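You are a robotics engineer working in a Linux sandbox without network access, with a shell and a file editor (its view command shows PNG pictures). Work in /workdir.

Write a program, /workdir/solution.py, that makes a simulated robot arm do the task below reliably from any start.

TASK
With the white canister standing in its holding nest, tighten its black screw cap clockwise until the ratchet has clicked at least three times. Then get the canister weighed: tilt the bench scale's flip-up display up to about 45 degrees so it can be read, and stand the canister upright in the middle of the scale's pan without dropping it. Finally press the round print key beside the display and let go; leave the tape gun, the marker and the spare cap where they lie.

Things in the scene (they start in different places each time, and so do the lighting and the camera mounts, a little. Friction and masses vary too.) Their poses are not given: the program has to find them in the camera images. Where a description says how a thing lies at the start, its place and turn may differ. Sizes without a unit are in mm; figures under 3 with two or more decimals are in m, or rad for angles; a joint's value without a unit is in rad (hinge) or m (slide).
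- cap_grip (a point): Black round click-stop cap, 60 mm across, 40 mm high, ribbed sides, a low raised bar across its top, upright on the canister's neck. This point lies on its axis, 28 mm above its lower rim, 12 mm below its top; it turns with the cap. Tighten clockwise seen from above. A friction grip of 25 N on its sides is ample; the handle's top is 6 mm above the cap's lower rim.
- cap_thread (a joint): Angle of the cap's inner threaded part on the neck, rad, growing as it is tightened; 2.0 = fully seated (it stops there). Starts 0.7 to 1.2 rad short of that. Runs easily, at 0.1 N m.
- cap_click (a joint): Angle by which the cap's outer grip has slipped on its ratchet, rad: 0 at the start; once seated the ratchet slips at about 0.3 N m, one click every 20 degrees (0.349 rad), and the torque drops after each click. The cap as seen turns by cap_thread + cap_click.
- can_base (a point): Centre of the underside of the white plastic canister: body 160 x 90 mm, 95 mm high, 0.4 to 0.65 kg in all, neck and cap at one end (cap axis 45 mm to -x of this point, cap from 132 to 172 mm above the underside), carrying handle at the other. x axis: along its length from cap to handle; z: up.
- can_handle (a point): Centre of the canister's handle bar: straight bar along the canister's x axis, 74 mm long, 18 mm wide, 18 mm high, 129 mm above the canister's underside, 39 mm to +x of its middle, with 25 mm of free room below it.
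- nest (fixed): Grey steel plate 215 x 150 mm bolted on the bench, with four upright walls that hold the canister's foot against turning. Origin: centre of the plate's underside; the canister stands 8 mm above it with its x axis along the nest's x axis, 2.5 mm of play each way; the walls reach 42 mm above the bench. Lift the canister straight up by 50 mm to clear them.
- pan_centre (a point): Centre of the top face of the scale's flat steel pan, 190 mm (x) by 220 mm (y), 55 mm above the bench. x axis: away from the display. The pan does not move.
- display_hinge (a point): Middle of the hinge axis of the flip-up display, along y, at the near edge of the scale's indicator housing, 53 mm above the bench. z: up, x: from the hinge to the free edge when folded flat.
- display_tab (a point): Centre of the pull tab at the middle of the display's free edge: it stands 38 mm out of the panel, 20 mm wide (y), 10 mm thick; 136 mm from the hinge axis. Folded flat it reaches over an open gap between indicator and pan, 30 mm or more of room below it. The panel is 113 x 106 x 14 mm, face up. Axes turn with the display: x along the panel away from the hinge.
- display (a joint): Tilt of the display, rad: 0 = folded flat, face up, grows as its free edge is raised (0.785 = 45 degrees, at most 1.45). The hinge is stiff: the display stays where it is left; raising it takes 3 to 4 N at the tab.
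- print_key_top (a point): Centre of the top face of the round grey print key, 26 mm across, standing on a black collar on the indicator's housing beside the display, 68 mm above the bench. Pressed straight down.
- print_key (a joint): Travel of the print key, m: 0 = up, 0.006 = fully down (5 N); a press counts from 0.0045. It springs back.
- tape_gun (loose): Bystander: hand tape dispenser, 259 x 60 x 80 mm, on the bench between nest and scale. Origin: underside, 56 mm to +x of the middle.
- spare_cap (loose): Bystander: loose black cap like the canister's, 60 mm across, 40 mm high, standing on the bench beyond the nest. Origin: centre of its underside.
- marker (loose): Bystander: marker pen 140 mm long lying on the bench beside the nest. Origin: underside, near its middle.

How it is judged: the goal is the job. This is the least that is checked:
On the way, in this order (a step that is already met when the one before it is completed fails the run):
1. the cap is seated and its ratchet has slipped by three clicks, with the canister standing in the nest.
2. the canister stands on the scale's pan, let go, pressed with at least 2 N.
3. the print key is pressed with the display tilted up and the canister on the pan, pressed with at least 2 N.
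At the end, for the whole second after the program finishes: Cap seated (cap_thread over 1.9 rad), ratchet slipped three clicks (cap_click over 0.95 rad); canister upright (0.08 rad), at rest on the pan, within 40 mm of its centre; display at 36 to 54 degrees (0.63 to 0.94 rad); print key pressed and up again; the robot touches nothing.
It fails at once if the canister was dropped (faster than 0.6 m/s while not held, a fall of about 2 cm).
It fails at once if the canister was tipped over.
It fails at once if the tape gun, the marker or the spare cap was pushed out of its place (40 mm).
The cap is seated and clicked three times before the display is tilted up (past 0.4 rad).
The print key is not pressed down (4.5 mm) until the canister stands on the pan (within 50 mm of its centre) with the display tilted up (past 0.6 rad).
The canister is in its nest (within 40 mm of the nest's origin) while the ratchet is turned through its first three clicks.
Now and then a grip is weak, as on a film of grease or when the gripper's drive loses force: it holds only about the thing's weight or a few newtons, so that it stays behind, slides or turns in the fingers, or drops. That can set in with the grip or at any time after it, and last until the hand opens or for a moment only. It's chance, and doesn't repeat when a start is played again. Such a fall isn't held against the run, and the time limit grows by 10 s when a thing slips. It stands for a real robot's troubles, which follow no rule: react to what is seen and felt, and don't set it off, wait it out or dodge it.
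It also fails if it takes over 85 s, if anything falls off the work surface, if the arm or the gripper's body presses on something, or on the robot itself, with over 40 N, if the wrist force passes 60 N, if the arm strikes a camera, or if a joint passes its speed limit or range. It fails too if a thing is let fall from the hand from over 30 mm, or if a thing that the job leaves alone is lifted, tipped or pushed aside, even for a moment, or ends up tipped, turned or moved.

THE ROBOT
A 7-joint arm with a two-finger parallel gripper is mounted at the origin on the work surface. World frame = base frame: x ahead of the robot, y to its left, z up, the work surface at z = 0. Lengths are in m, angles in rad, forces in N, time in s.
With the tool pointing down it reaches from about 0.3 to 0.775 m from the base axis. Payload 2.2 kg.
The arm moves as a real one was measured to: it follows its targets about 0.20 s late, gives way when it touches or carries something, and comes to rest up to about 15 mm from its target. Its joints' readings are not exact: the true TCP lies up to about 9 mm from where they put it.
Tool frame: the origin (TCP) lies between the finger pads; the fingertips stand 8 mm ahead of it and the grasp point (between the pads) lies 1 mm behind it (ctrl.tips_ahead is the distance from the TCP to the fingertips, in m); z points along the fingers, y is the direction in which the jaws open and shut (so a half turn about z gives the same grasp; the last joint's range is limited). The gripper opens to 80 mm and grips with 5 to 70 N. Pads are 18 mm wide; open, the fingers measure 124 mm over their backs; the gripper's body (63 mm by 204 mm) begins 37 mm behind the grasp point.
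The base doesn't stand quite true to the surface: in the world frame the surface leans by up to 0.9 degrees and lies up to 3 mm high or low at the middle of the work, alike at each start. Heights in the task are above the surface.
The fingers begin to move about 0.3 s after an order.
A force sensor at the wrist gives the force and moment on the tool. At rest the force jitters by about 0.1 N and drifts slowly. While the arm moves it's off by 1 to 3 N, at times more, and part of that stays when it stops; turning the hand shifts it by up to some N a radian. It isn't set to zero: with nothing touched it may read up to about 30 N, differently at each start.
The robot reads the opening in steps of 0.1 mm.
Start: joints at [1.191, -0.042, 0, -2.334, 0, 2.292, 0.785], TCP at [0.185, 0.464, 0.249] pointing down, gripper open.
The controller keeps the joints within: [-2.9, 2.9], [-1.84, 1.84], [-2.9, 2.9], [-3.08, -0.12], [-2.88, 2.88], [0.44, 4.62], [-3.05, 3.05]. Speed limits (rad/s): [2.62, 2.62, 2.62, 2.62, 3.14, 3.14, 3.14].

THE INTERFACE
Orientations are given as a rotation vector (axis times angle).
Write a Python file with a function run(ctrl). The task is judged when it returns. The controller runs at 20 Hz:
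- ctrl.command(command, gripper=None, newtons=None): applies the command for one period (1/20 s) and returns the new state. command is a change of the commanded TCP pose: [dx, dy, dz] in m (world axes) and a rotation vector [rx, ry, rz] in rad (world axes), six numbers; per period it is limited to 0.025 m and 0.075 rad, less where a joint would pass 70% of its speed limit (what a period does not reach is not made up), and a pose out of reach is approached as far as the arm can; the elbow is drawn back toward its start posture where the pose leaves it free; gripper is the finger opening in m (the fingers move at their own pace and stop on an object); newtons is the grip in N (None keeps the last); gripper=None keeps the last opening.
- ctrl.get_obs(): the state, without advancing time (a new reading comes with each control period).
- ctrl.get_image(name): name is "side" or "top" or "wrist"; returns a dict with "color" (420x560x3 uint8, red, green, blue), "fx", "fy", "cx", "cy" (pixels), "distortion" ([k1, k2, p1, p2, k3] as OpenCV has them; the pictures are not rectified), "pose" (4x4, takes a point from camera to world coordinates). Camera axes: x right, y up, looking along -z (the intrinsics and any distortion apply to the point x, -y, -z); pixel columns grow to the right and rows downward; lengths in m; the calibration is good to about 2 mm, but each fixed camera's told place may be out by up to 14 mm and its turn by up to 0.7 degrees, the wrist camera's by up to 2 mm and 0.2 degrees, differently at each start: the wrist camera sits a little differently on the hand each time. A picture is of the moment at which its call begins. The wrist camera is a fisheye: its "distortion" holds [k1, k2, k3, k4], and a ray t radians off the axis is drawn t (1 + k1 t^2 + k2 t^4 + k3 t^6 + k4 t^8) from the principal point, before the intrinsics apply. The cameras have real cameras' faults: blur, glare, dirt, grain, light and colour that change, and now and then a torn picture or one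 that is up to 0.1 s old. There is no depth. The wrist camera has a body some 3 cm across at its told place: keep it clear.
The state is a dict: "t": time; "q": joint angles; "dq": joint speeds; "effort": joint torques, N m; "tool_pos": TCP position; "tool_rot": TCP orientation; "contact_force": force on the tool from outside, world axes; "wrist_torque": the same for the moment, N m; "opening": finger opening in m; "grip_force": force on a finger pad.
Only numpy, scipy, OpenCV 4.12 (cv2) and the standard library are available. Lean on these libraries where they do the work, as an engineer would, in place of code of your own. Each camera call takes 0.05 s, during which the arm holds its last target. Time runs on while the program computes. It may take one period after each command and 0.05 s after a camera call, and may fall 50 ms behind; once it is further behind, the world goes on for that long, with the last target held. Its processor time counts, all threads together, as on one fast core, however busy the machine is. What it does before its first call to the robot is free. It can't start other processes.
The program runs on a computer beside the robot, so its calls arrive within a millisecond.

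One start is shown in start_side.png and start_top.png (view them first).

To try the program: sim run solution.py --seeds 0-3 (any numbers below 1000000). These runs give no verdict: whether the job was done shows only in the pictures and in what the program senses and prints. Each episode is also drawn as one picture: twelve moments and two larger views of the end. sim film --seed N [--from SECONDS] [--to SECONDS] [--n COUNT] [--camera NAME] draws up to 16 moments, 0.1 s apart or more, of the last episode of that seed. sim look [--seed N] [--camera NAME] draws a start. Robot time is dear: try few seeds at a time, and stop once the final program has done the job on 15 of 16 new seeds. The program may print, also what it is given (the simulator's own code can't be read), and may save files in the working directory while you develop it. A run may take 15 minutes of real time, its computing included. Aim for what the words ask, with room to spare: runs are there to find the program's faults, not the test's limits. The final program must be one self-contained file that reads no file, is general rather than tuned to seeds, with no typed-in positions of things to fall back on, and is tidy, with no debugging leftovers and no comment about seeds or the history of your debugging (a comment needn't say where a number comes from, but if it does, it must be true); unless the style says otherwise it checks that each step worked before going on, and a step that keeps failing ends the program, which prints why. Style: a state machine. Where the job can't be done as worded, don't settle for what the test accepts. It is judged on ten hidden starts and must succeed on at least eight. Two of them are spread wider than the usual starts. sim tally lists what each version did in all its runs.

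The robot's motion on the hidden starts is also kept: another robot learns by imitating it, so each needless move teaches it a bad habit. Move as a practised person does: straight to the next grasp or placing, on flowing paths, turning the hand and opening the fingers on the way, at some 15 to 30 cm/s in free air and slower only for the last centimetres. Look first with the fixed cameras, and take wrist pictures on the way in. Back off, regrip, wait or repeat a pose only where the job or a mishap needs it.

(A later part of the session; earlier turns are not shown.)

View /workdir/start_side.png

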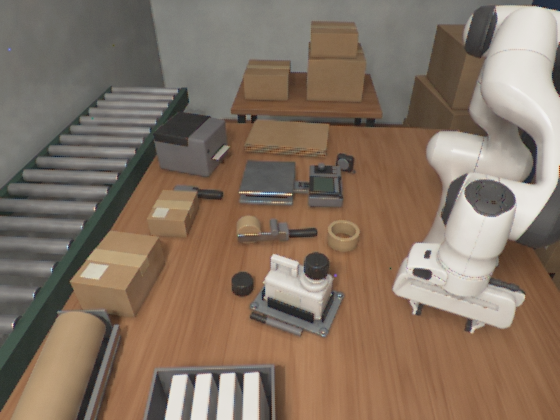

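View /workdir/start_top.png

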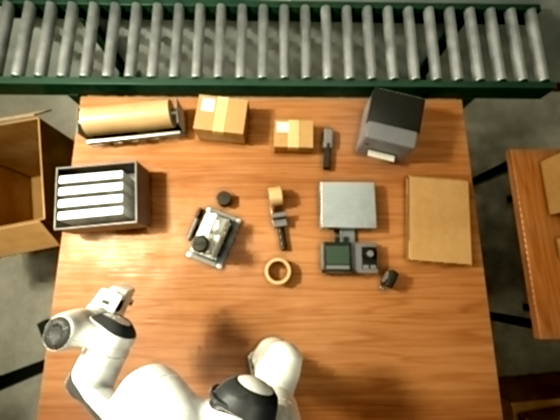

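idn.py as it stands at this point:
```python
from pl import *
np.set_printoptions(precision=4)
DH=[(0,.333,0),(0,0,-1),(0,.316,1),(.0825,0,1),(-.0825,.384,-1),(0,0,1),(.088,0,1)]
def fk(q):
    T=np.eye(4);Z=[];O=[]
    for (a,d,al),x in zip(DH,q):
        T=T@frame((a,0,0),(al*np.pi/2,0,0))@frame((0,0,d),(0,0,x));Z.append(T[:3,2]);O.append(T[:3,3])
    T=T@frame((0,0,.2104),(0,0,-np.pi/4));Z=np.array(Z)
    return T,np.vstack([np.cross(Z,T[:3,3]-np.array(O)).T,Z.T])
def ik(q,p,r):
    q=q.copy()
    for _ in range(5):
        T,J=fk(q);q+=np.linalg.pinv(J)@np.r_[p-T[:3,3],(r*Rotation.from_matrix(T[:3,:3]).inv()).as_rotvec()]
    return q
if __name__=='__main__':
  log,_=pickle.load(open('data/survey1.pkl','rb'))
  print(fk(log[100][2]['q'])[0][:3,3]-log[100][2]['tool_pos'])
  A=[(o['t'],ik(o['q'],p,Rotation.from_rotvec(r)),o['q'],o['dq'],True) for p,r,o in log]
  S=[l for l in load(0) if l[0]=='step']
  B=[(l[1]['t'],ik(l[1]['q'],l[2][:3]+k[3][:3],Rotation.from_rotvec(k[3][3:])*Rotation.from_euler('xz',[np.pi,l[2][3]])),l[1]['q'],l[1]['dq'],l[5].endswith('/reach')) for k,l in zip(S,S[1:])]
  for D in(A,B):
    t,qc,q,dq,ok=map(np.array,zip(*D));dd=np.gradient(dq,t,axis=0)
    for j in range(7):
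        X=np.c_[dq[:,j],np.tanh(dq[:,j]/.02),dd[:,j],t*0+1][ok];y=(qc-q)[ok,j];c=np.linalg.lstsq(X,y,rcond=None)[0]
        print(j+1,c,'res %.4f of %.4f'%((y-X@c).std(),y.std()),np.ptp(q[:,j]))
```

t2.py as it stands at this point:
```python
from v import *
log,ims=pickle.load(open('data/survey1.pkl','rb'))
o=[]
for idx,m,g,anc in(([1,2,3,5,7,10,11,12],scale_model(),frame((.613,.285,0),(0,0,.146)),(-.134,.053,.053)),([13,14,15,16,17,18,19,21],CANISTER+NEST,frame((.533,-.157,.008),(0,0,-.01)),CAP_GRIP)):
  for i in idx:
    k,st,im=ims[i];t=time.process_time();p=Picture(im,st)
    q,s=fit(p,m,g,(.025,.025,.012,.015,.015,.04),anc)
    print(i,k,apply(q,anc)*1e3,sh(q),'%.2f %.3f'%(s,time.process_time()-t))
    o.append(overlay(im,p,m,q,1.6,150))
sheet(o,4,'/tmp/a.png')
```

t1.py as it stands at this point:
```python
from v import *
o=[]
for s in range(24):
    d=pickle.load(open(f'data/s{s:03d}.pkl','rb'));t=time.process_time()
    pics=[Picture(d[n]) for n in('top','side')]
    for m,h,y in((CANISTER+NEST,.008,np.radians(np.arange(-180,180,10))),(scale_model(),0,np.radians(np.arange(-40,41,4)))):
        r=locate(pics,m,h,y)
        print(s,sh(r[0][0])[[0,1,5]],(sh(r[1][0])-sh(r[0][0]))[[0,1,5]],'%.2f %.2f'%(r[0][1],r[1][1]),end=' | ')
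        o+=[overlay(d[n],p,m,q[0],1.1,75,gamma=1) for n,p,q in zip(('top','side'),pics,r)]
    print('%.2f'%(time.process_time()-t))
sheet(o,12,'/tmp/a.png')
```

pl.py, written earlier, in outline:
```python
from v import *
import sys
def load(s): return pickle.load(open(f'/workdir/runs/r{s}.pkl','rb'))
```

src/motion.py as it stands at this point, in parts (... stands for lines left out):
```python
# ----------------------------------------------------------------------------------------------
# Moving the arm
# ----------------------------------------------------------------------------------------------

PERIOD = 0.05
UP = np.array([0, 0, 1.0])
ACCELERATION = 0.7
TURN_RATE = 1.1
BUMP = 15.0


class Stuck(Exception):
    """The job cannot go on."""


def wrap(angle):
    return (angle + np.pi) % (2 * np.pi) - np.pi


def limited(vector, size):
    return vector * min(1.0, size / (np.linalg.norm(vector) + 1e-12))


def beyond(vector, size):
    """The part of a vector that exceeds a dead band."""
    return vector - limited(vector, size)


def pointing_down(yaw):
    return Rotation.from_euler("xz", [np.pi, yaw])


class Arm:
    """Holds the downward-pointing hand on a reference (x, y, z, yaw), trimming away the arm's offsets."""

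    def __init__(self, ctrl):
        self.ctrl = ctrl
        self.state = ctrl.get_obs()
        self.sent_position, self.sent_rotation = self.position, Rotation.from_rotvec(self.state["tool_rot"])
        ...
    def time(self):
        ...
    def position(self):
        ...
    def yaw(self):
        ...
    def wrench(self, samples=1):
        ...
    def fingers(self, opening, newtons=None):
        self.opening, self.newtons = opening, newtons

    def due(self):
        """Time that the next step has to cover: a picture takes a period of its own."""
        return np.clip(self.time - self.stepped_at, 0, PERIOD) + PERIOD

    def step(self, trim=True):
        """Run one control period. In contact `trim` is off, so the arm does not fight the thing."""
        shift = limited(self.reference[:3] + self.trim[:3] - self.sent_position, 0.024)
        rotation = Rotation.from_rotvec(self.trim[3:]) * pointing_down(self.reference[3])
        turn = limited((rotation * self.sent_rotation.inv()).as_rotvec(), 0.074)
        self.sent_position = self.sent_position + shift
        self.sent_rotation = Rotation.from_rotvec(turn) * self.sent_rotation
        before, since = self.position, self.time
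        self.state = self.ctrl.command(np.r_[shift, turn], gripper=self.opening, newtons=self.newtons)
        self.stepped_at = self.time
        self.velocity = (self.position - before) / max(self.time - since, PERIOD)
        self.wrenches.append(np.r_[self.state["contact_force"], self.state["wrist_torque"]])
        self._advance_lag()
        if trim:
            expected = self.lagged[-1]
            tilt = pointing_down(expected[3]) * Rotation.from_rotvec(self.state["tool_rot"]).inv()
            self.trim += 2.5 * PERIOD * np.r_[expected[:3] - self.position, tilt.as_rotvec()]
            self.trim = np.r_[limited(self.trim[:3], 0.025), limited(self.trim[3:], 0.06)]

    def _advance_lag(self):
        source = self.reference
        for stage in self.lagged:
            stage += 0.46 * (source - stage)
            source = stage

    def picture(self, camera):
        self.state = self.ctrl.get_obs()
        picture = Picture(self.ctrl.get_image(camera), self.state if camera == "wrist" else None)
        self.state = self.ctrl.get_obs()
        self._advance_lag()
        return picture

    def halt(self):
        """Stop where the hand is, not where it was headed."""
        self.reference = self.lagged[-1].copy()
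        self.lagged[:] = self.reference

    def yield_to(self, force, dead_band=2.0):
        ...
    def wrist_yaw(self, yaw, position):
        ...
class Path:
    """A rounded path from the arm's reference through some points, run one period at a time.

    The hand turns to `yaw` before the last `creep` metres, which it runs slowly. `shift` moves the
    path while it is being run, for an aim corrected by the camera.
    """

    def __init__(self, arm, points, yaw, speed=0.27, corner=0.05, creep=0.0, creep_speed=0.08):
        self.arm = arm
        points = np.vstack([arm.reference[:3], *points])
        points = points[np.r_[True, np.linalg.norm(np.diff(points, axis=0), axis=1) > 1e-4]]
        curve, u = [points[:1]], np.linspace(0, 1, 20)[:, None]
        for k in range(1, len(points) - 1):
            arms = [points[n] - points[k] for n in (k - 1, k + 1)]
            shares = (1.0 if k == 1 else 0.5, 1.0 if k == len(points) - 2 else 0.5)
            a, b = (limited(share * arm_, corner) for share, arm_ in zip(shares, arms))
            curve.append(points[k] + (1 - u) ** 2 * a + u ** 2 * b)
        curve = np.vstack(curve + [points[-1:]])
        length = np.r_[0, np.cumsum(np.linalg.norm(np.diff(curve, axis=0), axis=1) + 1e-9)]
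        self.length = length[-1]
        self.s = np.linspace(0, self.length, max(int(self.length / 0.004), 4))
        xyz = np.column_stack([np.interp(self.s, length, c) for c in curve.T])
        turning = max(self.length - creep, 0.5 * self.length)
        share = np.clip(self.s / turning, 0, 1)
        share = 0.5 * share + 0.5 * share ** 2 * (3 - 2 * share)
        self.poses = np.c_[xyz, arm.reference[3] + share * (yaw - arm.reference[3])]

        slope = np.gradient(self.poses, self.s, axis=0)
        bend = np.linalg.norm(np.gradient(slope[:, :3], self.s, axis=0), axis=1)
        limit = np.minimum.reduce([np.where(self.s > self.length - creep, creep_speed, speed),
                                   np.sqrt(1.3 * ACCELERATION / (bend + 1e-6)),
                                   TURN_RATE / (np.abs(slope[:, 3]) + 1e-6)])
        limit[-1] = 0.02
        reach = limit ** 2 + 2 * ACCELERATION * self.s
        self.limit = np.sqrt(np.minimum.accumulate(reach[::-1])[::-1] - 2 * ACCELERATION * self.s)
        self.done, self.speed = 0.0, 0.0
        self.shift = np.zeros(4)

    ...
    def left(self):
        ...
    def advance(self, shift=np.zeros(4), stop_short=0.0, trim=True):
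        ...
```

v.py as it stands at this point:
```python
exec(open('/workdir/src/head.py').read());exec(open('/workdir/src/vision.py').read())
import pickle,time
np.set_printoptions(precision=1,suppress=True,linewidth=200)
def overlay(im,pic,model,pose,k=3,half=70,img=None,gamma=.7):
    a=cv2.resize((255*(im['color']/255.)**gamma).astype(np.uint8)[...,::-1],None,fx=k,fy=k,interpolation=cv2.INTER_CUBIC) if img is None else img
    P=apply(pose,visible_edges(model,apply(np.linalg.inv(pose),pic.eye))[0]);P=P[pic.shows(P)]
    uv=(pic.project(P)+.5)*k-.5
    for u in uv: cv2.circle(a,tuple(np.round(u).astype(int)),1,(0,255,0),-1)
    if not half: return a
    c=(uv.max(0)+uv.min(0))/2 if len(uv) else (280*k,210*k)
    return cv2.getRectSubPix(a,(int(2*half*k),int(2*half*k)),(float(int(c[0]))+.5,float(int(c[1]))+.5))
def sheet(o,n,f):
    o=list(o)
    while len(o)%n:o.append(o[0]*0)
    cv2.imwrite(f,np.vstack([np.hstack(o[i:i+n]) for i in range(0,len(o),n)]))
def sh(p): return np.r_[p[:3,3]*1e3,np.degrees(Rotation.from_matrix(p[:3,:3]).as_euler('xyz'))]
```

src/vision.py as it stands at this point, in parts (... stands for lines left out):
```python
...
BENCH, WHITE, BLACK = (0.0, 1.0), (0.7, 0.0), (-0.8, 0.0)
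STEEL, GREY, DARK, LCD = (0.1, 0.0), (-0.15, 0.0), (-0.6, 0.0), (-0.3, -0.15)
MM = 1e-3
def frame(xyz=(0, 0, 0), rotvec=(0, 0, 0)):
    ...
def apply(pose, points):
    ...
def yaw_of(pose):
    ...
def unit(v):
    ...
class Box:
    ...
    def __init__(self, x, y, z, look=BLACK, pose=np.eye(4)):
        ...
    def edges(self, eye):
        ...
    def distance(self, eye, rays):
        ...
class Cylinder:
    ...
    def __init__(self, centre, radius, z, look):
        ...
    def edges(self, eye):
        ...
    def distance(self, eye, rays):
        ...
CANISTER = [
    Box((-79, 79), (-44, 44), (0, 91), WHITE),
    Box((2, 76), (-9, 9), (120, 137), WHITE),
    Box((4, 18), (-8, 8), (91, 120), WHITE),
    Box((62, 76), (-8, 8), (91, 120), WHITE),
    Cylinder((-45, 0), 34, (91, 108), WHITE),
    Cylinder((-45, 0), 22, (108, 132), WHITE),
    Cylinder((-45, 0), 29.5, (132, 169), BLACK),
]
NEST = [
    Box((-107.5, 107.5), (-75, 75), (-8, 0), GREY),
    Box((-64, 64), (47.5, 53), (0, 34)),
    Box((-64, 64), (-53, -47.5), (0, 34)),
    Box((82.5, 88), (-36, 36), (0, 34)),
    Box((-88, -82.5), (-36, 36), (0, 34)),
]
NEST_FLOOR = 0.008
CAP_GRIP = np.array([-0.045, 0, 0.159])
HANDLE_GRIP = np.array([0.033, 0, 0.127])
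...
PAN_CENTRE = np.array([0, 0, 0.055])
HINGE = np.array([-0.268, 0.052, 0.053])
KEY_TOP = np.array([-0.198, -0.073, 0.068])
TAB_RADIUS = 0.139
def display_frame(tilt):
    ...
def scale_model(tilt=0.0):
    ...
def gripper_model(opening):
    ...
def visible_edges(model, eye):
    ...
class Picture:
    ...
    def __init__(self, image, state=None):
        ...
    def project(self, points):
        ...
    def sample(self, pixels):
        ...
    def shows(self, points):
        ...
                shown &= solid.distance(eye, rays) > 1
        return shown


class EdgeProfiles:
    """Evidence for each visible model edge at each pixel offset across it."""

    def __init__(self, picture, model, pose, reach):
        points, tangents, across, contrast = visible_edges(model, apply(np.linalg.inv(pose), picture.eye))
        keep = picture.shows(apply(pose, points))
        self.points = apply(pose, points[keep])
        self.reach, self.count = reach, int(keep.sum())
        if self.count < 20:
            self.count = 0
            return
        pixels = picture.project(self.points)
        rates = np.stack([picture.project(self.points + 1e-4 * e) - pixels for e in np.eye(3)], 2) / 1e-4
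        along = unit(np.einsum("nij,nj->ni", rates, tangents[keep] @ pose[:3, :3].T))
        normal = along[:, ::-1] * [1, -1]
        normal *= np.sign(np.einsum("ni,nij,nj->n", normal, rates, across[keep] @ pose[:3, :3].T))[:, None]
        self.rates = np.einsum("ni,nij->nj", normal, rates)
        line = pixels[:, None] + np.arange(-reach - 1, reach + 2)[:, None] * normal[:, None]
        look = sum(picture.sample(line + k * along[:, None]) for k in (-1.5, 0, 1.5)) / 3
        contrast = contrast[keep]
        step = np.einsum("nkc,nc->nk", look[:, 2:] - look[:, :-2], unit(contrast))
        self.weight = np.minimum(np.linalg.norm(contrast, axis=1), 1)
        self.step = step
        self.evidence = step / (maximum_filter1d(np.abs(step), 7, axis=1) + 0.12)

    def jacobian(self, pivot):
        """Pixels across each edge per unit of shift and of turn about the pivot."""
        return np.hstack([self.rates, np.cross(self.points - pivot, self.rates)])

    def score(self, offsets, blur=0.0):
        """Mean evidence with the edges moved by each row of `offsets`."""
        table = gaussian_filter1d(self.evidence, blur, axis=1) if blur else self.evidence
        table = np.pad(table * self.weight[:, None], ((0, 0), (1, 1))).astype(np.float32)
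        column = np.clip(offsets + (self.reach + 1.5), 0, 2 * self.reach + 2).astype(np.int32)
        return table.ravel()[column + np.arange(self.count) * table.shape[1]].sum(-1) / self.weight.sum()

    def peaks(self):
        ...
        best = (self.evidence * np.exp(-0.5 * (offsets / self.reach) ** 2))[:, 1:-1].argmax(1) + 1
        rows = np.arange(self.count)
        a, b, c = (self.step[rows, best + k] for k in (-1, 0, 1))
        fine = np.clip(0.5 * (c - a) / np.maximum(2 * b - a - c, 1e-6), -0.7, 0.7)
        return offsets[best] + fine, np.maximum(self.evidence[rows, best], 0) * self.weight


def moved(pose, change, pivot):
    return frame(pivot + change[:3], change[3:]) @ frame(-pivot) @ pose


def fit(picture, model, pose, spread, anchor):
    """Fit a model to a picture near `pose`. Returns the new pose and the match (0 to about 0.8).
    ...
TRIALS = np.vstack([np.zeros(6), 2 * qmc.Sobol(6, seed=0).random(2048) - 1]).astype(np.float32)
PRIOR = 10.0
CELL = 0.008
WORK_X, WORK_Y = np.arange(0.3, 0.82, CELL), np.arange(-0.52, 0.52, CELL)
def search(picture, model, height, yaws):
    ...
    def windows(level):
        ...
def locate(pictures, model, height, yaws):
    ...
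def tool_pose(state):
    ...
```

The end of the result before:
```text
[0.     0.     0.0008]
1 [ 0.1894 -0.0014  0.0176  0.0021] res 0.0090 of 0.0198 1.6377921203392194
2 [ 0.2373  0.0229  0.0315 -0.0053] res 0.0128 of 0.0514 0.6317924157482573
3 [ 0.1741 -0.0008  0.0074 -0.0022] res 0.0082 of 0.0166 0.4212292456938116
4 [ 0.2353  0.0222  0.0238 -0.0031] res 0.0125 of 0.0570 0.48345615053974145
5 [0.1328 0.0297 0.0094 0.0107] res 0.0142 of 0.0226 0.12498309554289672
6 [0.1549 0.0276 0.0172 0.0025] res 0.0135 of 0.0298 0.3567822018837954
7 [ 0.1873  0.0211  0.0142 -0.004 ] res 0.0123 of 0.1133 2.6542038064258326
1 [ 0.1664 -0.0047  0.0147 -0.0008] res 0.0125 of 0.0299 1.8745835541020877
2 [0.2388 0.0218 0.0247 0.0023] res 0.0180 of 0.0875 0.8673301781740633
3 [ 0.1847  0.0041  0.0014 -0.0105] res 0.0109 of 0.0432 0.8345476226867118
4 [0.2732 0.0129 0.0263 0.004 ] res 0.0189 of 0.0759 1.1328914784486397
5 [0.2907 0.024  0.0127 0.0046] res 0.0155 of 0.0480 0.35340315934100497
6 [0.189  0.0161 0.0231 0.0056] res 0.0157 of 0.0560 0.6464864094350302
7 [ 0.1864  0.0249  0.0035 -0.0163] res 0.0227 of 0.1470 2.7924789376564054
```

```bash
cd /workdir; cat > idn2.py <<'E'
from idn import *
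from scipy.optimize import least_squares
log,_=pickle.load(open('data/survey1.pkl','rb'))
A=[(o['t'],p,Rotation.from_rotvec(r),o['q'],o['dq']) for p,r,o in log]
t=np.array([a[0] for a in A]);q=np.array([a[3] for a in A])
qc=np.array([ik(np.array([np.interp(a[0]+.17,t,c) for c in q.T]),a[1],a[2]) for a in A])
T=np.arange(0,t[-1],.005)
def sim(x,j):
    a,b,f,d,w=x
    tt=np.c_[t-.05,t].ravel();u=np.interp(T-d,tt,np.c_[np.r_[qc[0,j],qc[:-1,j]],qc[:,j]].ravel());p=q[0,j];v=0;z=0;o=[]
    for c in u.tolist():
        z+=(v-abs(v)*z/f)*w*.005 if abs(v)*w*.005/f<1 else (np.sign(v)*f-z)
        v=(v+.005*(c-p-z)/a)/(1+.005*b/a);p+=v*.005;o.append(p)
    return np.interp(t,T,o)
R_=[]
for j in range(7):
    r=least_squares(lambda x:sim(x,j)-q[:,j],[.01,.18,.01,.02,5],bounds=([.001,.01,1e-4,0,.1],[.1,.5,.05,.15,50]),x_scale=[.01,.1,.01,.02,5]);print(j+1,r.x,r.fun.std());R_.append(r.x)
np.save('data/plant.npy',R_)
plot([(str(j+1),np.c_[q[:,j]-qc[:,j],sim(R_[j],j)-qc[:,j]]) for j in range(7)],t,[],'/tmp/a.png')
E
python3 idn2.py
```

View /tmp/a.png

```text
1 [ 0.0068  0.1112  0.0016  0.083  50.    ] 0.0036704509413822786
2 [ 0.0207  0.1986  0.0181  0.0643 49.9611] 0.006079179438705574
3 [ 0.0088  0.119   0.0019  0.0429 50.    ] 0.0036497317348609
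4 [0.0031 0.1555 0.0172 0.112  2.2021] 0.006689941973527086
5 [ 0.001   0.1153  0.0274  0.0316 50.    ] 0.003571191975732111
6 [ 0.001   0.1598  0.0199  0.075  49.9994] 0.005499691851529657
7 [ 0.0052  0.1375  0.0184  0.0607 22.5248] 0.0062800661196282135
```

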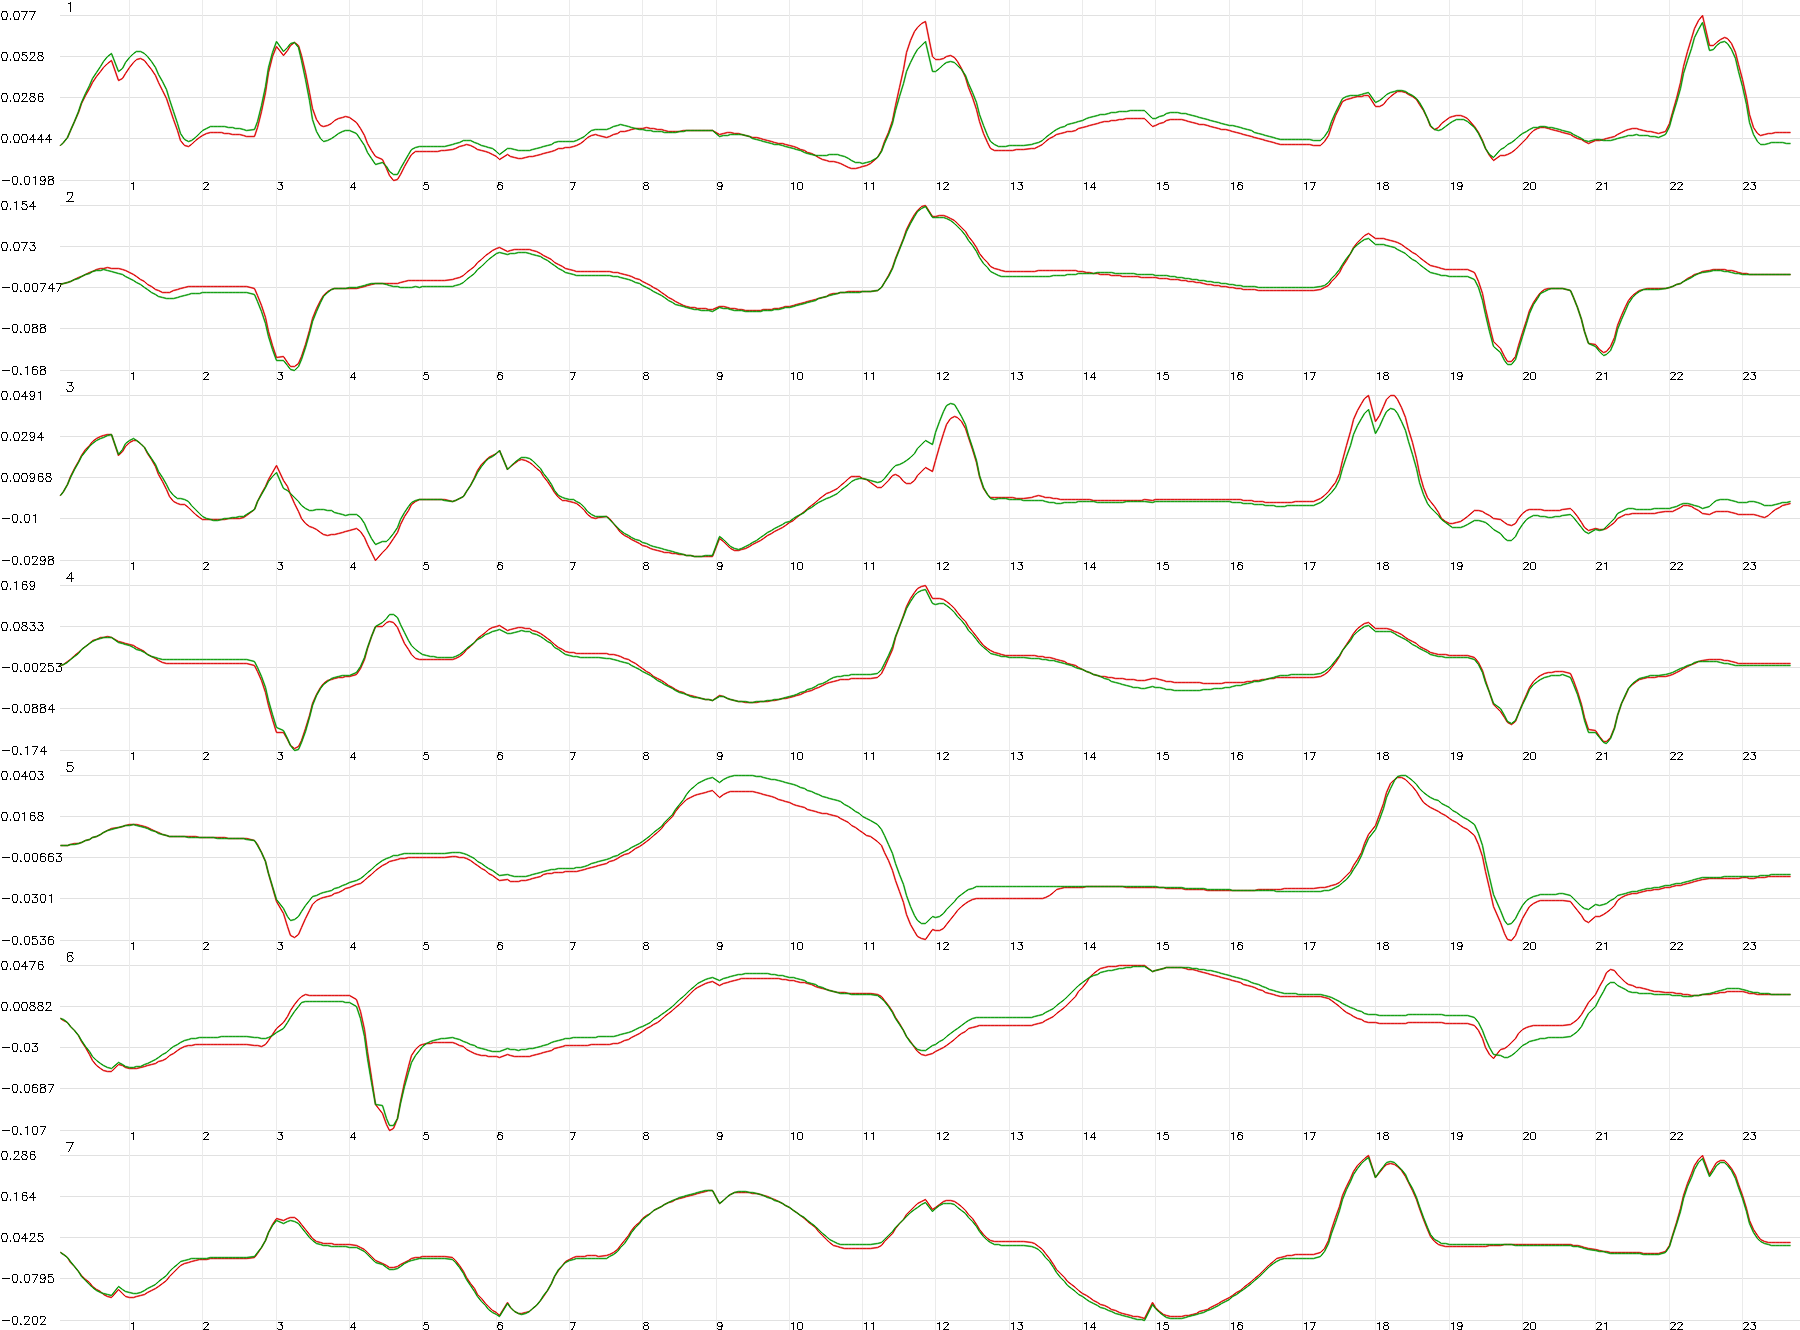

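```bash
cd /workdir; python3 - <<'E'
s=open('src/motion.py').read()
a=s.index("class Arm:");b=s.index("    @property\n    def time")
s=s[:a]+'''def jacobian(q):
    """Tool velocity and turn rate per unit of joint speed."""
    pose, axes, origins = np.eye(4), [], []
    for link, angle in zip(LINKS, q):
        c, s = np.cos(angle), np.sin(angle)
        pose = pose @ link @ np.array([[c, -s, 0, 0], [s, c, 0, 0], [0, 0, 1, 0], [0, 0, 0, 1]])
        axes.append(pose[:3, 2])
        origins.append(pose[:3, 3])
    return np.hstack([np.cross(axes, apply(pose, (0, 0, TOOL_LENGTH)) - origins), axes]).T


class Arm:
    """Holds the downward-pointing hand on a reference (x, y, z, yaw).

    The joints' uneven lag and their friction are fed forward; what remains is trimmed by feedback
    against `expected`, the reference as an evenly lagging arm would follow it.
    """

    def __init__(self, ctrl):
        self.ctrl = ctrl
        self.state = ctrl.get_obs()
        self.sent_position, self.sent_rotation = self.position, Rotation.from_rotvec(self.state["tool_rot"])
        self.reference = np.r_[self.position, yaw_of(tool_pose(self.state))]
        self.previous = self.reference.copy()
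        self.lagged = np.tile(self.reference, (4, 1))
        self.trim, self.error, self.friction = np.zeros(6), np.zeros(6), np.zeros(7)
        self.stepped_at = self.time
        self.opening, self.newtons = None, None
        self.wrenches = collections.deque(maxlen=6)
        self.step()

    @property
    def expected(self):
        return self.lagged[-1]

'''+s[b:]
a=s.index("    def step(");b=s.index("    def picture(")
s=s[:a]+'''    def step(self, trim=True):
        """Run one control period. In contact `trim` is off, so the arm does not fight the thing."""
        dt, joints = self.due(), jacobian(self.state["q"])
        move = (self.reference - self.previous) / dt
        self.previous = self.reference.copy()
        elbow = np.array(self.state["dq"])
        rates = elbow + np.linalg.pinv(joints) @ (np.insert(move, 3, (0, 0)) - joints @ elbow)
        self.friction = np.clip(self.friction + KF * beyond_each(rates, 0.005) * dt, -JOINT_FRICTION, JOINT_FRICTION)
        offset = joints @ (self.friction + JOINT_LEAD * rates) + self.trim + KP * self.error

        shift = limited(self.reference[:3] + offset[:3] - self.sent_position, 0.0245)
        rotation = Rotation.from_rotvec(offset[3:]) * pointing_down(self.reference[3])
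        turn = limited((rotation * self.sent_rotation.inv()).as_rotvec(), 0.074)
        self.sent_position = self.sent_position + shift
        self.sent_rotation = Rotation.from_rotvec(turn) * self.sent_rotation
        self.state = self.ctrl.command(np.r_[shift, turn], gripper=self.opening, newtons=self.newtons)
        self.stepped_at = self.time
        self.wrenches.append(np.r_[self.state["contact_force"], self.state["wrist_torque"]])
        self._advance_lag()
        if trim:
            tilt = pointing_down(self.expected[3]) * Rotation.from_rotvec(self.state["tool_rot"]).inv()
            self.error = np.r_[self.expected[:3] - self.position, tilt.as_rotvec()]
            self.trim += KI * dt * self.error
            self.trim = np.r_[limited(self.trim[:3], 0.025), limited(self.trim[3:], 0.06)]

    def _advance_lag(self):
        source = self.reference
        for stage in self.lagged:
            stage += KA * (source - stage)
            source = stage

'''+s[b:]
s=s.replace("BUMP = 15.0\n",'''BUMP = 15.0
LINKS = [frame((a, 0, 0), (twist * np.pi / 2, 0, 0)) @ frame((0, 0, d)) for a, d, twist in (
    (0, 0.333, 0), (0, 0, -1), (0, 0.316, 1), (0.0825, 0, 1), (-0.0825, 0.384, -1), (0, 0, 1), (0.088, 0, 1))]
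TOOL_LENGTH = 0.21
JOINT_LEAD = np.array([-0.01, 0.05, -0.03, 0.05, -0.04, 0.02, 0.0])
JOINT_FRICTION = np.array([0.002, 0.015, 0.002, 0.013, 0.02, 0.017, 0.015])
KF, KP, KI, KA = 2.0, 0.3, 1.5, 0.53
''').replace("def pointing_down","def beyond_each(v, size):\n    return v - np.clip(v, -size, size)\n\n\ndef pointing_down").replace("self.reference = self.lagged[-1].copy()\n        self.lagged[:] = self.reference","self.reference = self.expected.copy()\n        self.lagged[:] = self.previous = self.reference.copy()")
open('src/motion.py','w').write(s)
E
cat > tune.py <<'E'
from idn import *
import collections
exec(open('src/motion.py').read())
PL=np.load('data/plant.npy');Q0=np.array([1.191,-.042,0,-2.334,0,2.292,.785])
class Fake:
    def __init__(s):
        s.q=Q0.copy();s.qc=Q0.copy();s.v=Q0*0;s.z=Q0*0;s.t=0;T=fk(Q0)[0];s.p=T[:3,3];s.r=Rotation.from_matrix(T[:3,:3]);s.h=[Q0.copy()]*40
    def get_obs(s):
        T=fk(s.q)[0];return dict(t=s.t,q=s.q.copy(),dq=s.v+np.random.randn(7)*.003,tool_pos=T[:3,3],tool_rot=Rotation.from_matrix(T[:3,:3]).as_rotvec(),contact_force=[0]*3,wrist_torque=[0]*3)
    def command(s,c,**k):
        s.p=s.p+c[:3];s.r=Rotation.from_rotvec(c[3:])*s.r;o=s.qc;J=fk(o)[1];s.qc=ik(o+.03*(np.eye(7)-np.linalg.pinv(J)@J)@(Q0-o),s.p,s.r)
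        a,b,f,d,w=PL.T
        for i in range(10):
            s.h.append(o+(s.qc-o)*(i+1)/10);u=np.array([s.h[-1-int(round(d[j]/.005))][j] for j in range(7)])
            k=abs(s.v)*w*.005/f;s.z+=np.where(k<1,(s.v-abs(s.v)*s.z/f)*w*.005,np.sign(s.v)*f-s.z)
            s.v=(s.v+.005*(u-s.q-s.z)/a)/(1+.005*b/a);s.q=s.q+s.v*.005
        s.t+=.05;return s.get_obs()
def test():
    np.random.seed(0);c=Fake();arm=Arm(c);E=[];G=[]
    for g,y,h in(((.41,.22,.167),1.7,.1),((.47,-.27,.053),0,.1),((.62,.17,.135),-.6,.1),((.65,-.3,.18),0,.07),((.41,-.39,.08),-1.2,.17)):
        g=np.array(g);p=Path(arm,([arm.reference[:3]+.07*UP] if E else [])+[g+h*UP,g],y,creep=.03,creep_speed=.1);k=0
        while p.left>1e-4:
            k+=1
            if k%2==0 and p.left<.25: arm.state=c.command(np.zeros(6));arm._advance_lag()
            p.advance();E.append(arm.position-arm.expected[:3])
            if p.left<.03:G.append(E[-1])
        for _ in range(12): arm.step();G.append(arm.position-arm.expected[:3])
    E=np.array(E)*1e3;G=np.array(G)*1e3;return np.sqrt((E**2).mean(0)),np.sqrt((G**2).mean(0)),abs(G).max(0)
np.set_printoptions(precision=1)
for KF,KP,KI,KA in[(0,0,2.5,.55),(2,.3,1.5,.53),(2,.3,1.5,.5),(2,.3,1.5,.56),(1,.3,1.5,.53),(4,.3,1.5,.53),(2,0,1.5,.53),(2,.6,1.5,.53),(2,.6,3,.53),(2,1,3,.53),(2,.3,.7,.53),(4,.6,2,.53)]: print(KF,KP,KI,KA,*test())
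E
python3 tune.py
```

```text
0 0 2.5 0.55 [ 4.7  6.5 10.2] [5.6 4.7 9.4] [14.1 15.1 21.9]
2 0.3 1.5 0.53 [2.7 3.8 6.7] [2.6 2.4 5.5] [ 7.3 10.2 11.9]
2 0.3 1.5 0.5 [2.7 2.9 5.7] [1.9 2.1 5. ] [ 6.2  7.5 10.8]
2 0.3 1.5 0.56 [3.3 5.2 8. ] [3.6 3.7 6.8] [ 9.9 12.8 13.8]
1 0.3 1.5 0.53 [3.  3.8 7.4] [3.  2.4 5.9] [ 8.5  9.6 13.9]
4 0.3 1.5 0.53 [2.8 3.8 6.2] [2.4 2.4 5.4] [ 6.7 10.4 12. ]
2 0 1.5 0.53 [3.  4.4 8.4] [4.1 3.2 8.1] [10.7 11.1 15.9]
2 0.6 1.5 0.53 [2.6 3.4 5.8] [1.9 2.  4.2] [ 7.3  8.9 12. ]
2 0.6 3 0.53 [3.  3.5 6.5] [2.6 2.4 5.5] [10.8  9.5 17.6]
2 1 3 0.53 [3.1 3.5 6.2] [2.7 2.8 5.3] [13.3  6.7 16.8]
2 0.3 0.7 0.53 [2.8 4.  6.2] [1.8 2.  3.9] [5.8 8.7 7.3]
4 0.6 2 0.53 [2.6 3.4 5.7] [2.  2.1 4.7] [ 8.6  9.4 14.2]
```

```bash
cd /workdir; sed -i 's/speed=0.27, corner/speed=0.25, corner/; s/^ACCELERATION = 0.7/ACCELERATION = 0.6/' src/motion.py; sed -i '$d' tune.py; cat >> tune.py <<'E'
x=dict(KF=3,KP=.5,KI=1,KA=.5,l1=0,l2=.06,l4=.06,l6=.03,f=1)
st=dict(KF=1,KP=.15,KI=.4,KA=.02,l1=.015,l2=.02,l4=.02,l6=.02,f=.15);F0=JOINT_FRICTION.copy()
def ev(x):
    globals().update(KF=x['KF'],KP=x['KP'],KI=x['KI'],KA=x['KA'],JOINT_LEAD=np.array([x['l1'],x['l2'],x['l1']-.02,x['l4'],x['l1']-.03,x['l6'],x['l1']+.01]),JOINT_FRICTION=F0*x['f'])
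    r=test();return r[0].sum()*.5+r[1].sum()+r[2].sum()*.2,r
best,r=ev(x)
for it in range(5):
    for k in x:
        for d in(1,-1):
            y={**x,k:x[k]+d*st[k]};c,q=ev(y)
            if c<best-.02: best,x,r=c,y,q;break
    print(round(best,2),{k:round(v,3) for k,v in x.items()},*r)
E
OPENBLAS_NUM_THREADS=1 python3 tune.py
```

```text
13.73 {'KF': 4, 'KP': 0.65, 'KI': 0.6, 'KA': 0.52, 'l1': 0, 'l2': 0.06, 'l4': 0.06, 'l6': 0.03, 'f': 1} [2.2 2.2 4.1] [1.4 1.3 3. ] [5.3 5.3 8.7]
13.09 {'KF': 5, 'KP': 0.8, 'KI': 0.2, 'KA': 0.54, 'l1': 0.015, 'l2': 0.06, 'l4': 0.06, 'l6': 0.03, 'f': 1} [2.3 2.1 4.3] [1.4 1.3 2.6] [5.2 4.3 7.5]
13.09 {'KF': 5, 'KP': 0.8, 'KI': 0.2, 'KA': 0.54, 'l1': 0.015, 'l2': 0.06, 'l4': 0.06, 'l6': 0.03, 'f': 1} [2.3 2.1 4.3] [1.4 1.3 2.6] [5.2 4.3 7.5]
13.09 {'KF': 5, 'KP': 0.8, 'KI': 0.2, 'KA': 0.54, 'l1': 0.015, 'l2': 0.06, 'l4': 0.06, 'l6': 0.03, 'f': 1} [2.3 2.1 4.3] [1.4 1.3 2.6] [5.2 4.3 7.5]
13.09 {'KF': 5, 'KP': 0.8, 'KI': 0.2, 'KA': 0.54, 'l1': 0.015, 'l2': 0.06, 'l4': 0.06, 'l6': 0.03, 'f': 1} [2.3 2.1 4.3] [1.4 1.3 2.6] [5.2 4.3 7.5]
```

```bash
cd /workdir; python3 - <<'E'
s=open('src/vision.py').read()
a=s.index("def moved(");b=s.index("TRIALS = ")
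s=s[:a]+'''def moved(pose, change, anchor):
    """`pose` after a shift and a turn about `anchor`, all in the model's own frame."""
    return pose @ frame(anchor + change[:3], change[3:]) @ frame(-anchor)


def fit(picture, model, start, spread, anchor):
    """Fit a model to a picture near the pose `start`. Returns the pose and the match (0 to about 0.7).

    `spread` bounds the search: shifts along the model's axes and turns about them, at its point `anchor`.
    """
    spread, anchor, total = np.asarray(spread, float), np.asarray(anchor, float), np.zeros(6)
    for share in (1.0, 0.4):
        edges = EdgeProfiles(picture, model, moved(start, total, anchor), anchor, share * spread)
        if not edges.count:
            return start, 0.0
        trials = TRIALS * (share * spread).astype(np.float32)
        scores = edges.score(trials @ edges.jacobian.T.astype(np.float32), max(edges.reach / 12, 0.5))
        total += trials[np.argsort(scores)[-4:]].mean(0)
    for reach in (5, 3, 3):
        edges = EdgeProfiles(picture, model, moved(start, total, anchor), anchor, reach=reach)
        if not edges.count:
            return start, 0.0
        offsets, strength = edges.peaks()
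        jacobian, change = edges.jacobian * spread, np.zeros(6)
        for _ in range(4):
            weight = strength / (1 + ((offsets - jacobian @ change) / (0.35 * reach)) ** 2)
            change = np.linalg.solve(jacobian.T * weight @ jacobian + PRIOR * np.eye(6),
                                     jacobian.T * weight @ offsets - PRIOR * total / spread)
        total += change * spread
    return moved(start, total, anchor), float(edges.score(jacobian @ change))


'''+s[b:]
a=s.index("    def __init__(self, picture, model, pose, reach)");b=s.index("        line = pixels")
s=s[:a]+'''    def __init__(self, picture, model, pose, anchor, spread=np.zeros(6), reach=4):
        edges = visible_edges(model, apply(np.linalg.inv(pose), picture.eye))
        keep = picture.shows(apply(pose, edges[0]))
        self.count = int(keep.sum()) if keep.sum() >= 20 else 0
        if not self.count:
            return
        points, tangents, across, contrast = (part[keep] for part in edges)
        pixels = picture.project(apply(pose, points))
        rates = np.stack([picture.project(apply(pose, points + 1e-4 * e)) - pixels for e in np.eye(3)], 2) / 1e-4
        along = unit(np.einsum("nij,nj->ni", rates, tangents))
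        normal = along[:, ::-1] * [1, -1]
        normal *= np.sign(np.einsum("ni,nij,nj->n", normal, rates, across))[:, None]
        rates = np.einsum("ni,nij->nj", normal, rates)
        # Pixels across each edge per unit of shift, and of turn about the anchor.
        self.jacobian = np.hstack([rates, np.cross(points - anchor, rates)])
        self.reach = reach = reach + int(min(np.percentile(np.linalg.norm(self.jacobian * spread, axis=1), 80), 60))
'''+s[b:]
s=s.replace("        contrast = contrast[keep]\n        step = np.einsum","        step = np.einsum")
a=s.index("    def jacobian(self, pivot)");b=s.index("    def score(")
s=s[:a]+s[b:]
open('src/vision.py','w').write(s)
s=open('src/motion.py').read()
s=s.replace("[-0.01, 0.05, -0.03, 0.05, -0.04, 0.02, 0.0]","[0.0, 0.06, -0.02, 0.06, -0.03, 0.03, 0.01]").replace("= 2.0, 0.3, 1.5, 0.53","= 4.0, 0.6, 0.8, 0.52")
open('src/motion.py','w').write(s)
E
export OMP_NUM_THREADS=1 OPENBLAS_NUM_THREADS=1; python3 t2.py; python3 t1.py | awk 'NR%3==0'
cat > t3.py <<'E'
from pl import *
L=load(0);o=[]
last=None;held=None
for l in L:
    if l[0]=='step': last=l
    if l[0]=='dbg' and l[1][0]=='watch' and 'handle' in last[5]: can=l[1][4]
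    if l[0]=='img' and 'carry' in last[5]:
        if held is None: held=np.linalg.inv(frame((0,0,0),(np.pi,0,0)))@frame(-HANDLE_GRIP)
        p=Picture(l[3],l[2]);T=tool_pose(l[2]);t=time.process_time()
        q,m=fit(p,CANISTER,T@held,(.01,.003,.012,.02,.2,.02),HANDLE_GRIP)
        print('%.2f'%l[2]['t'],sh(np.linalg.inv(T@frame((0,0,0),(np.pi,0,0)))@q@frame(HANDLE_GRIP)),'%.2f %.3f'%(m,time.process_time()-t));o.append(overlay(l[3],p,CANISTER,q,1,0))
sheet(o[::2][:6],3,'/tmp/a.png')
S=[l for l in L if l[0]=='step' and l[5]=='turn_cap'];np.set_printoptions(precision=2)
print(np.array([(S[0][1]['q'][6]-l[1]['q'][6],l[1]['wrist_torque'][2]) for l in S]).T)
for l in L:
    if l[0]=='step' and l[5]=='press': print('%.1f %.1f'%(l[1]['tool_pos'][2]*1e3,l[1]['contact_force'][2]),end=' | ')
for l in [l for l in L if l[0]=='step'][::30]:
    s=l[1];print(s['q'],'%.2f'%(np.arctan2(*s['tool_pos'][1::-1])+np.pi/4-yaw_of(tool_pose(s))))
E
python3 t3.py
```

View /tmp/a.png

```text
1 still [488.6 311.4  56.9] [628.4 276.4   3.9  -0.1   0.1   7.6] 0.55 0.054
2 mov [488.6 310.8  56.4] [628.7 276.3   3.8  -0.1  -0.1   7.8] 0.55 0.043
3 still [487.  309.5  54.8] [627.4 275.5   2.8  -0.1  -0.4   7.9] 0.58 0.034
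5 still [485.1 310.4  54.5] [625.7 276.6   3.    0.   -0.7   8. ] 0.51 0.036
7 still [487.6 311.4  56.4] [628.2 278.2   4.4  -0.5  -0.2   8.5] 0.52 0.034
10 mov [485.6 309.3  53.9] [626.7 275.8   3.2  -0.   -1.    8.1] 0.51 0.033
11 still [488.3 306.3  53.4] [629.  272.5   2.2  -0.5  -0.6   8.2] 0.54 0.047
12 mov [487.6 308.9  48.7] [627.8 273.5  -3.   -0.2  -0.5   7.4] 0.41 0.053
13 still [ 500.2 -169.9  172.6] [ 547.6 -172.2   14.3   -0.4   -0.9   -1.5] 0.59 0.030
14 mov [ 500.  -170.9  172.6] [ 547.  -172.6   14.2   -0.2   -0.7   -1.4] 0.60 0.030
15 still [ 498.1 -170.9  171.5] [ 544.9 -174.9   13.    -1.    -0.6   -1.5] 0.57 0.027
16 mov [ 498.4 -170.7  171.3] [ 545.  -174.4   12.8   -0.9   -0.6   -1.4] 0.58 0.026
17 still [ 498.7 -169.7  172.7] [ 544.4 -173.1   14.    -0.8   -0.3   -1.4] 0.56 0.028
18 mov [ 499.5 -169.1  172.2] [ 545.8 -173.2   13.6   -1.    -0.5   -1.6] 0.56 0.027
19 still [ 501.7 -154.7  174.9] [ 546.8 -155.3   15.9    0.1   -0.    -0.9] 0.23 0.028
21 still [ 499.1 -174.2  171.9] [ 543.8 -179.    12.9   -1.3    0.    -1.4] 0.41 0.031
2 [627.1 193.2  -1.3] [ 0.2 14.5 -0.4] 0.58 0.60 | 2 [ 656.5 -169.6   -9.2] [ 3.8 17.2 -0.8] 0.59 0.61 | 1.00
5 [613.2 224.6  23.5] [0.2 8.3 0.1] 0.46 0.64 | 5 [ 636.4 -305.5   -5.7] [6.6 6.3 0.4] 0.59 0.61 | 1.01
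8 [548.2 305.3   4.1] [-9.6 -6.1 -0.3] 0.62 0.52 | 8 [ 624.9 -342.2   -2.4] [ -9.6 -24.   -0.7] 0.59 0.56 | 1.19
11 [557.  138.3 -53.8] [31.8 -3.9 -0.3] 0.35 0.60 | 11 [ 540.  -323.4   -8.1] [ 31.3 -12.6  -0.2] 0.46 0.57 | 1.18
14 [ 504.6 -233.5   18.8] [ 14.8 -16.3   0.3] 0.53 0.57 | 14 [668.6 164.1   5.7] [ 14.  -12.2  -0.2] 0.58 0.51 | 0.86
17 [621.7 195.8  -8.5] [ 14.4 -18.1  -0.6] 0.59 0.62 | 17 [ 586.8 -340.3    2.8] [ 14.8 -35.4   0.3] 0.56 0.53 | 1.09
20 [ 421.5 -319.6  -17.6] [15.9  2.7 -0. ] 0.59 0.60 | 20 [565.8 336.7  11.7] [13.8  8.2  0. ] 0.62 0.46 | 0.87
23 [471.7 255.7 -19.5] [-4.1  9.6  0.6] 0.59 0.55 | 23 [ 640.1 -232.6   -6.2] [4.1 8.9 0.7] 0.46 0.59 | 0.89
16.46 [ 6.3 -0.5 -2.5 -0.  -8.7  0.1] 0.33 0.014
16.76 [  5.4  -0.3  -1.6  -0.  -10.2  -0.1] 0.32 0.013
17.06 [-0.8 -0.2 -3.5  0.  -6.2 -0.1] 0.31 0.011
17.36 [4.7 0.7 2.9 0.  2.4 0.1] 0.28 0.013
17.66 [-1.5 -0.5 -1.9 -0.  -0.1  0. ] 0.36 0.014
17.96 [-1.6 -0.3 -1.8 -0.1 -0.2  0. ] 0.43 0.011
18.26 [-1.8 -0.3 -1.6 -0.  -0.2 -0. ] 0.45 0.011
18.56 [-1.7 -0.4 -1.   0.  -0.1  0. ] 0.27 0.011
18.86 [-2.3  0.4  0.2  0.1 11.7  0.1] 0.19 0.011
19.16 [  5.6  -0.5  -0.9  -0.1 -10.3   0.1] 0.25 0.014
[[ 0.    0.    0.   -0.   -0.01 -0.04 -0.07 -0.11 -0.15 -0.2  -0.25 -0.29 -0.34 -0.39 -0.44 -0.49 -0.54 -0.59 -0.64 -0.69 -0.74 -0.79 -0.84 -0.89 -0.94 -0.99 -1.04 -1.1  -1.15 -1.19 -1.23 -1.29
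  -1.34 -1.39 -1.45 -1.5  -1.54 -1.59 -1.64 -1.69 -1.75 -1.8  -1.85 -1.89 -1.94 -1.99 -2.04 -2.1  -2.15 -2.2  -2.24 -2.29 -2.34 -2.39 -2.45 -2.5  -2.55 -2.59]
 [-0.05 -0.05 -0.04  0.02  0.04  0.03  0.02  0.04  0.01  0.02  0.01  0.01  0.02  0.02  0.01  0.03  0.02  0.01  0.01  0.02  0.02  0.39  0.18  0.08  0.02 -0.05 -0.11 -0.11  0.44  0.66  0.07  0.02
  -0.06 -0.04 -0.12  0.24  0.72  0.03  0.03 -0.05 -0.05 -0.07  0.29  0.75  0.07  0.09 -0.   -0.04 -0.06  0.31  0.79  0.11  0.17  0.02 -0.01  0.04  0.36  0.79]]
100.0 -16.8 | 97.3 -16.7 | 94.9 -17.2 | 92.8 -17.1 | 91.0 -16.2 | 89.5 -16.3 | 88.2 -16.7 | 87.0 -16.6 | 85.9 -16.7 | 84.8 -16.7 | 83.8 -15.0 | 83.0 -15.2 | 82.5 -14.3 | 82.0 -13.6 | 81.6 -13.5 | 81.1 -13.4 | 80.5 -12.9 | 79.9 -12.4 | 79.2 -11.9 | 78.5 -11.7 | 78.1 -5.5 | [ 1.19 -0.04  0.   -2.33  0.    2.29  0.79] 0.79
[ 0.87 -0.1  -0.39 -2.5  -0.08  2.41 -0.43] -0.49
[ 0.73  0.05 -0.24 -2.5   0.02  2.54 -0.49] -0.48
[ 0.66  0.05 -0.16 -2.5   0.02  2.54  0.85] 0.87
[ 0.62  0.04 -0.12 -2.5   0.02  2.54  2.28] 2.30
[ 0.34 -0.15 -0.34 -2.61 -0.07  2.46  1.43] 1.39
[-0.23  0.5  -0.26 -2.21  0.27  2.67 -0.  ] 0.18
[-0.33  0.18 -0.22 -2.36  0.07  2.52  0.09] 0.14
[-0.32 -0.1   0.01 -2.44  0.    2.32  0.58] 0.58
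[ 0.05  0.2   0.29 -2.37 -0.08  2.55  1.86] 1.82
[ 0.14 -0.06  0.12 -2.31 -0.02  2.27  1.59] 1.58
[-0.29  0.41 -0.11 -1.69  0.05  2.09  0.36] 0.39
[-0.4   0.64 -0.06 -1.48  0.06  2.11  0.21] 0.25
[-0.56  0.17 -0.23 -2.12  0.05  2.28  0.83] 0.86
[-0.65  0.46 -0.11 -2.14  0.11  2.58  1.07] 1.15
```

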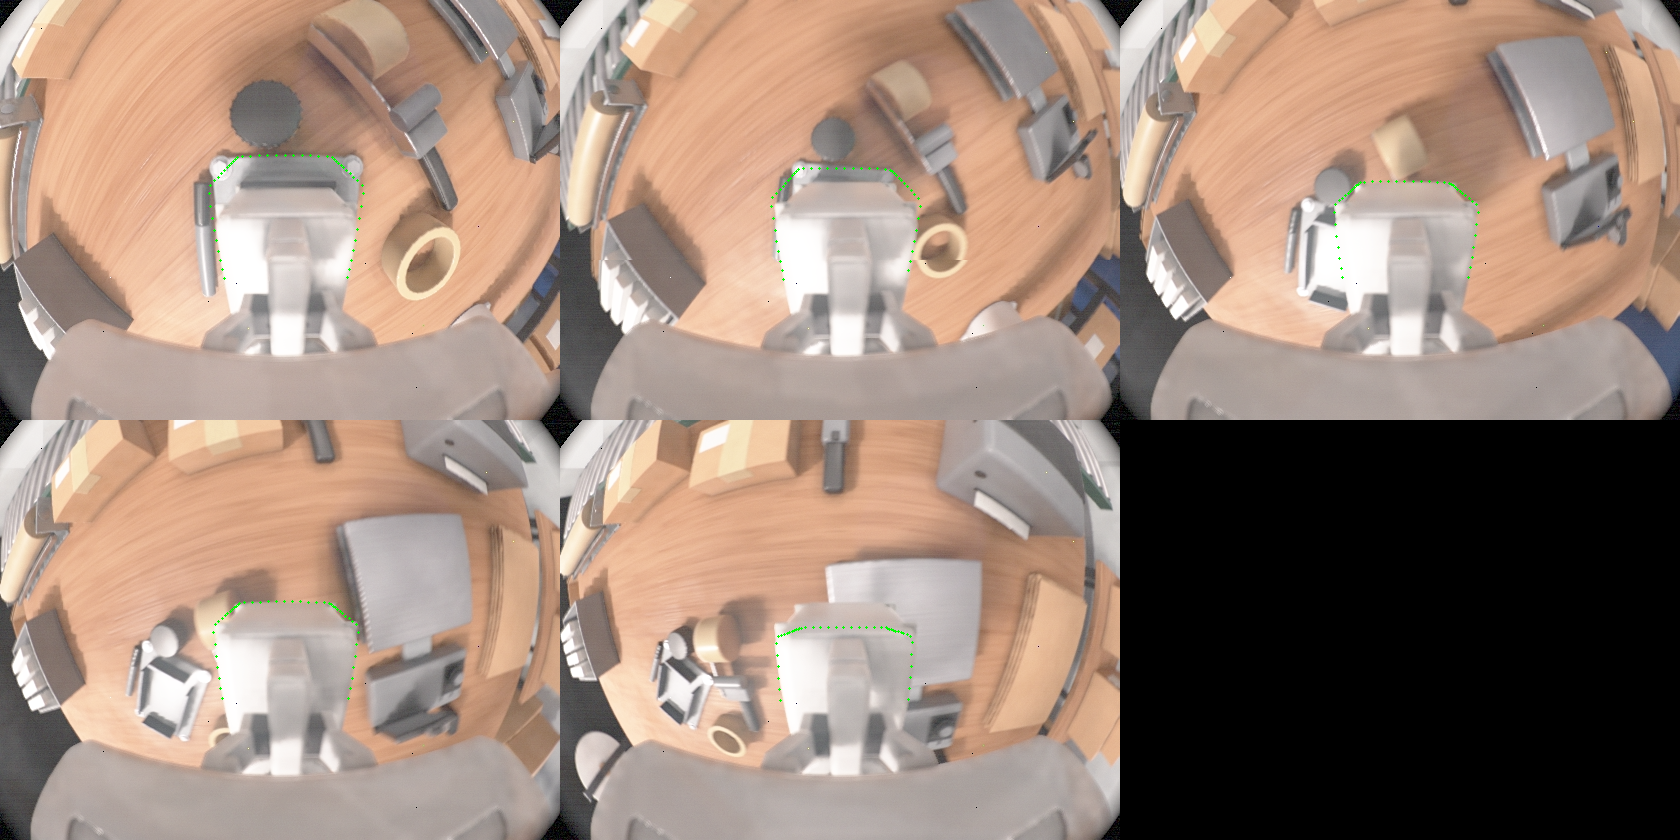

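```bash
cd /workdir; cat > bench.py <<'E'
from pl import *
import v
C=[]
for s in sys.argv[1:]:
    for l in load(s):
        if l[0]=='img': im=l
        if l[0]=='step': last=l
        if l[0]=='dbg' and l[1][0]=='watch' and l[1][5]>.3:
            n=last[5];m,a=(CANISTER+NEST,CAP_GRIP) if 'cap' in n else (CANISTER+NEST,HANDLE_GRIP) if 'handle' in n else (scale_model(),np.array([-.13,.052,.052])) if 'tab' in n else (scale_model(.785),KEY_TOP)
            C.append((n.split('/')[0],Picture(im[3],im[2]),m,a,l[1][4],l[1][5]))
rng=np.random.default_rng(0);R={};t=time.process_time();k=0
for n,p,m,a,q,sc in C:
    for _ in range(4):
        g=moved(q,rng.uniform(-1,1,6)*[.025,.025,.01,.01,.01,.03],a)
        r,s=fit(p,m,g,(.03,.03,.012,.015,.015,.05),a);k+=1
        R.setdefault(n,[]).append((np.linalg.norm(apply(r,a)-apply(q,a)),s,sc))
print('ms',(time.process_time()-t)/k*1e3);np.set_printoptions(precision=2)
for n,r in R.items():
    r=np.array(r);b=r[:,0]>.005;print(n,len(r),'bad',b.sum(),'badscores',np.sort(r[b,1])[::-1][:8],'good pct',np.percentile(r[~b,1],[0,5,50]),'err',np.median(r[:,0])*1e3)
E
export OMP_NUM_THREADS=1 OPENBLAS_NUM_THREADS=1; python3 bench.py 0; sed -i 's/for share in (1.0, 0.4):/for share in (1.0, 0.55, 0.25):/; s/np.percentile(np.linalg.norm(self.jacobian \* spread, axis=1), 80), 60)/1.2 * np.percentile(np.linalg.norm(self.jacobian * spread, axis=1), 80), 60)/; s/for reach in (5, 3, 3)/for reach in (4, 3)/' src/vision.py; python3 bench.py 0; python3 t2.py | tail -3
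```

```text
ms 24.100637634615378
reach_cap 52 bad 0 badscores [] good pct [0.54 0.54 0.59] err 1.724004629907121
reach_tab 28 bad 0 badscores [] good pct [0.46 0.46 0.51] err 0.9296929801168188
reach_handle 32 bad 0 badscores [] good pct [0.35 0.35 0.42] err 1.0530195355820215
reach_key 44 bad 0 badscores [] good pct [0.36 0.36 0.42] err 1.1028459785721976
ms 26.46978016025641
reach_cap 52 bad 0 badscores [] good pct [0.53 0.54 0.6 ] err 1.6640563355085796
reach_tab 28 bad 0 badscores [] good pct [0.46 0.46 0.51] err 0.8552304784949327
reach_handle 32 bad 0 badscores [] good pct [0.33 0.35 0.42] err 1.055153351429478
reach_key 44 bad 0 badscores [] good pct [0.36 0.36 0.42] err 0.9016436748731087
18 mov [ 499.5 -169.1  172.2] [ 545.8 -173.2   13.6   -1.    -0.5   -1.6] 0.56 0.024
19 still [ 501.2 -149.2  174.3] [ 546.3 -148.5   15.3    0.2   -0.     0.2] 0.22 0.029
21 still [ 499.1 -174.1  172. ] [ 543.9 -179.    13.    -1.3    0.    -1.5] 0.40 0.038
```

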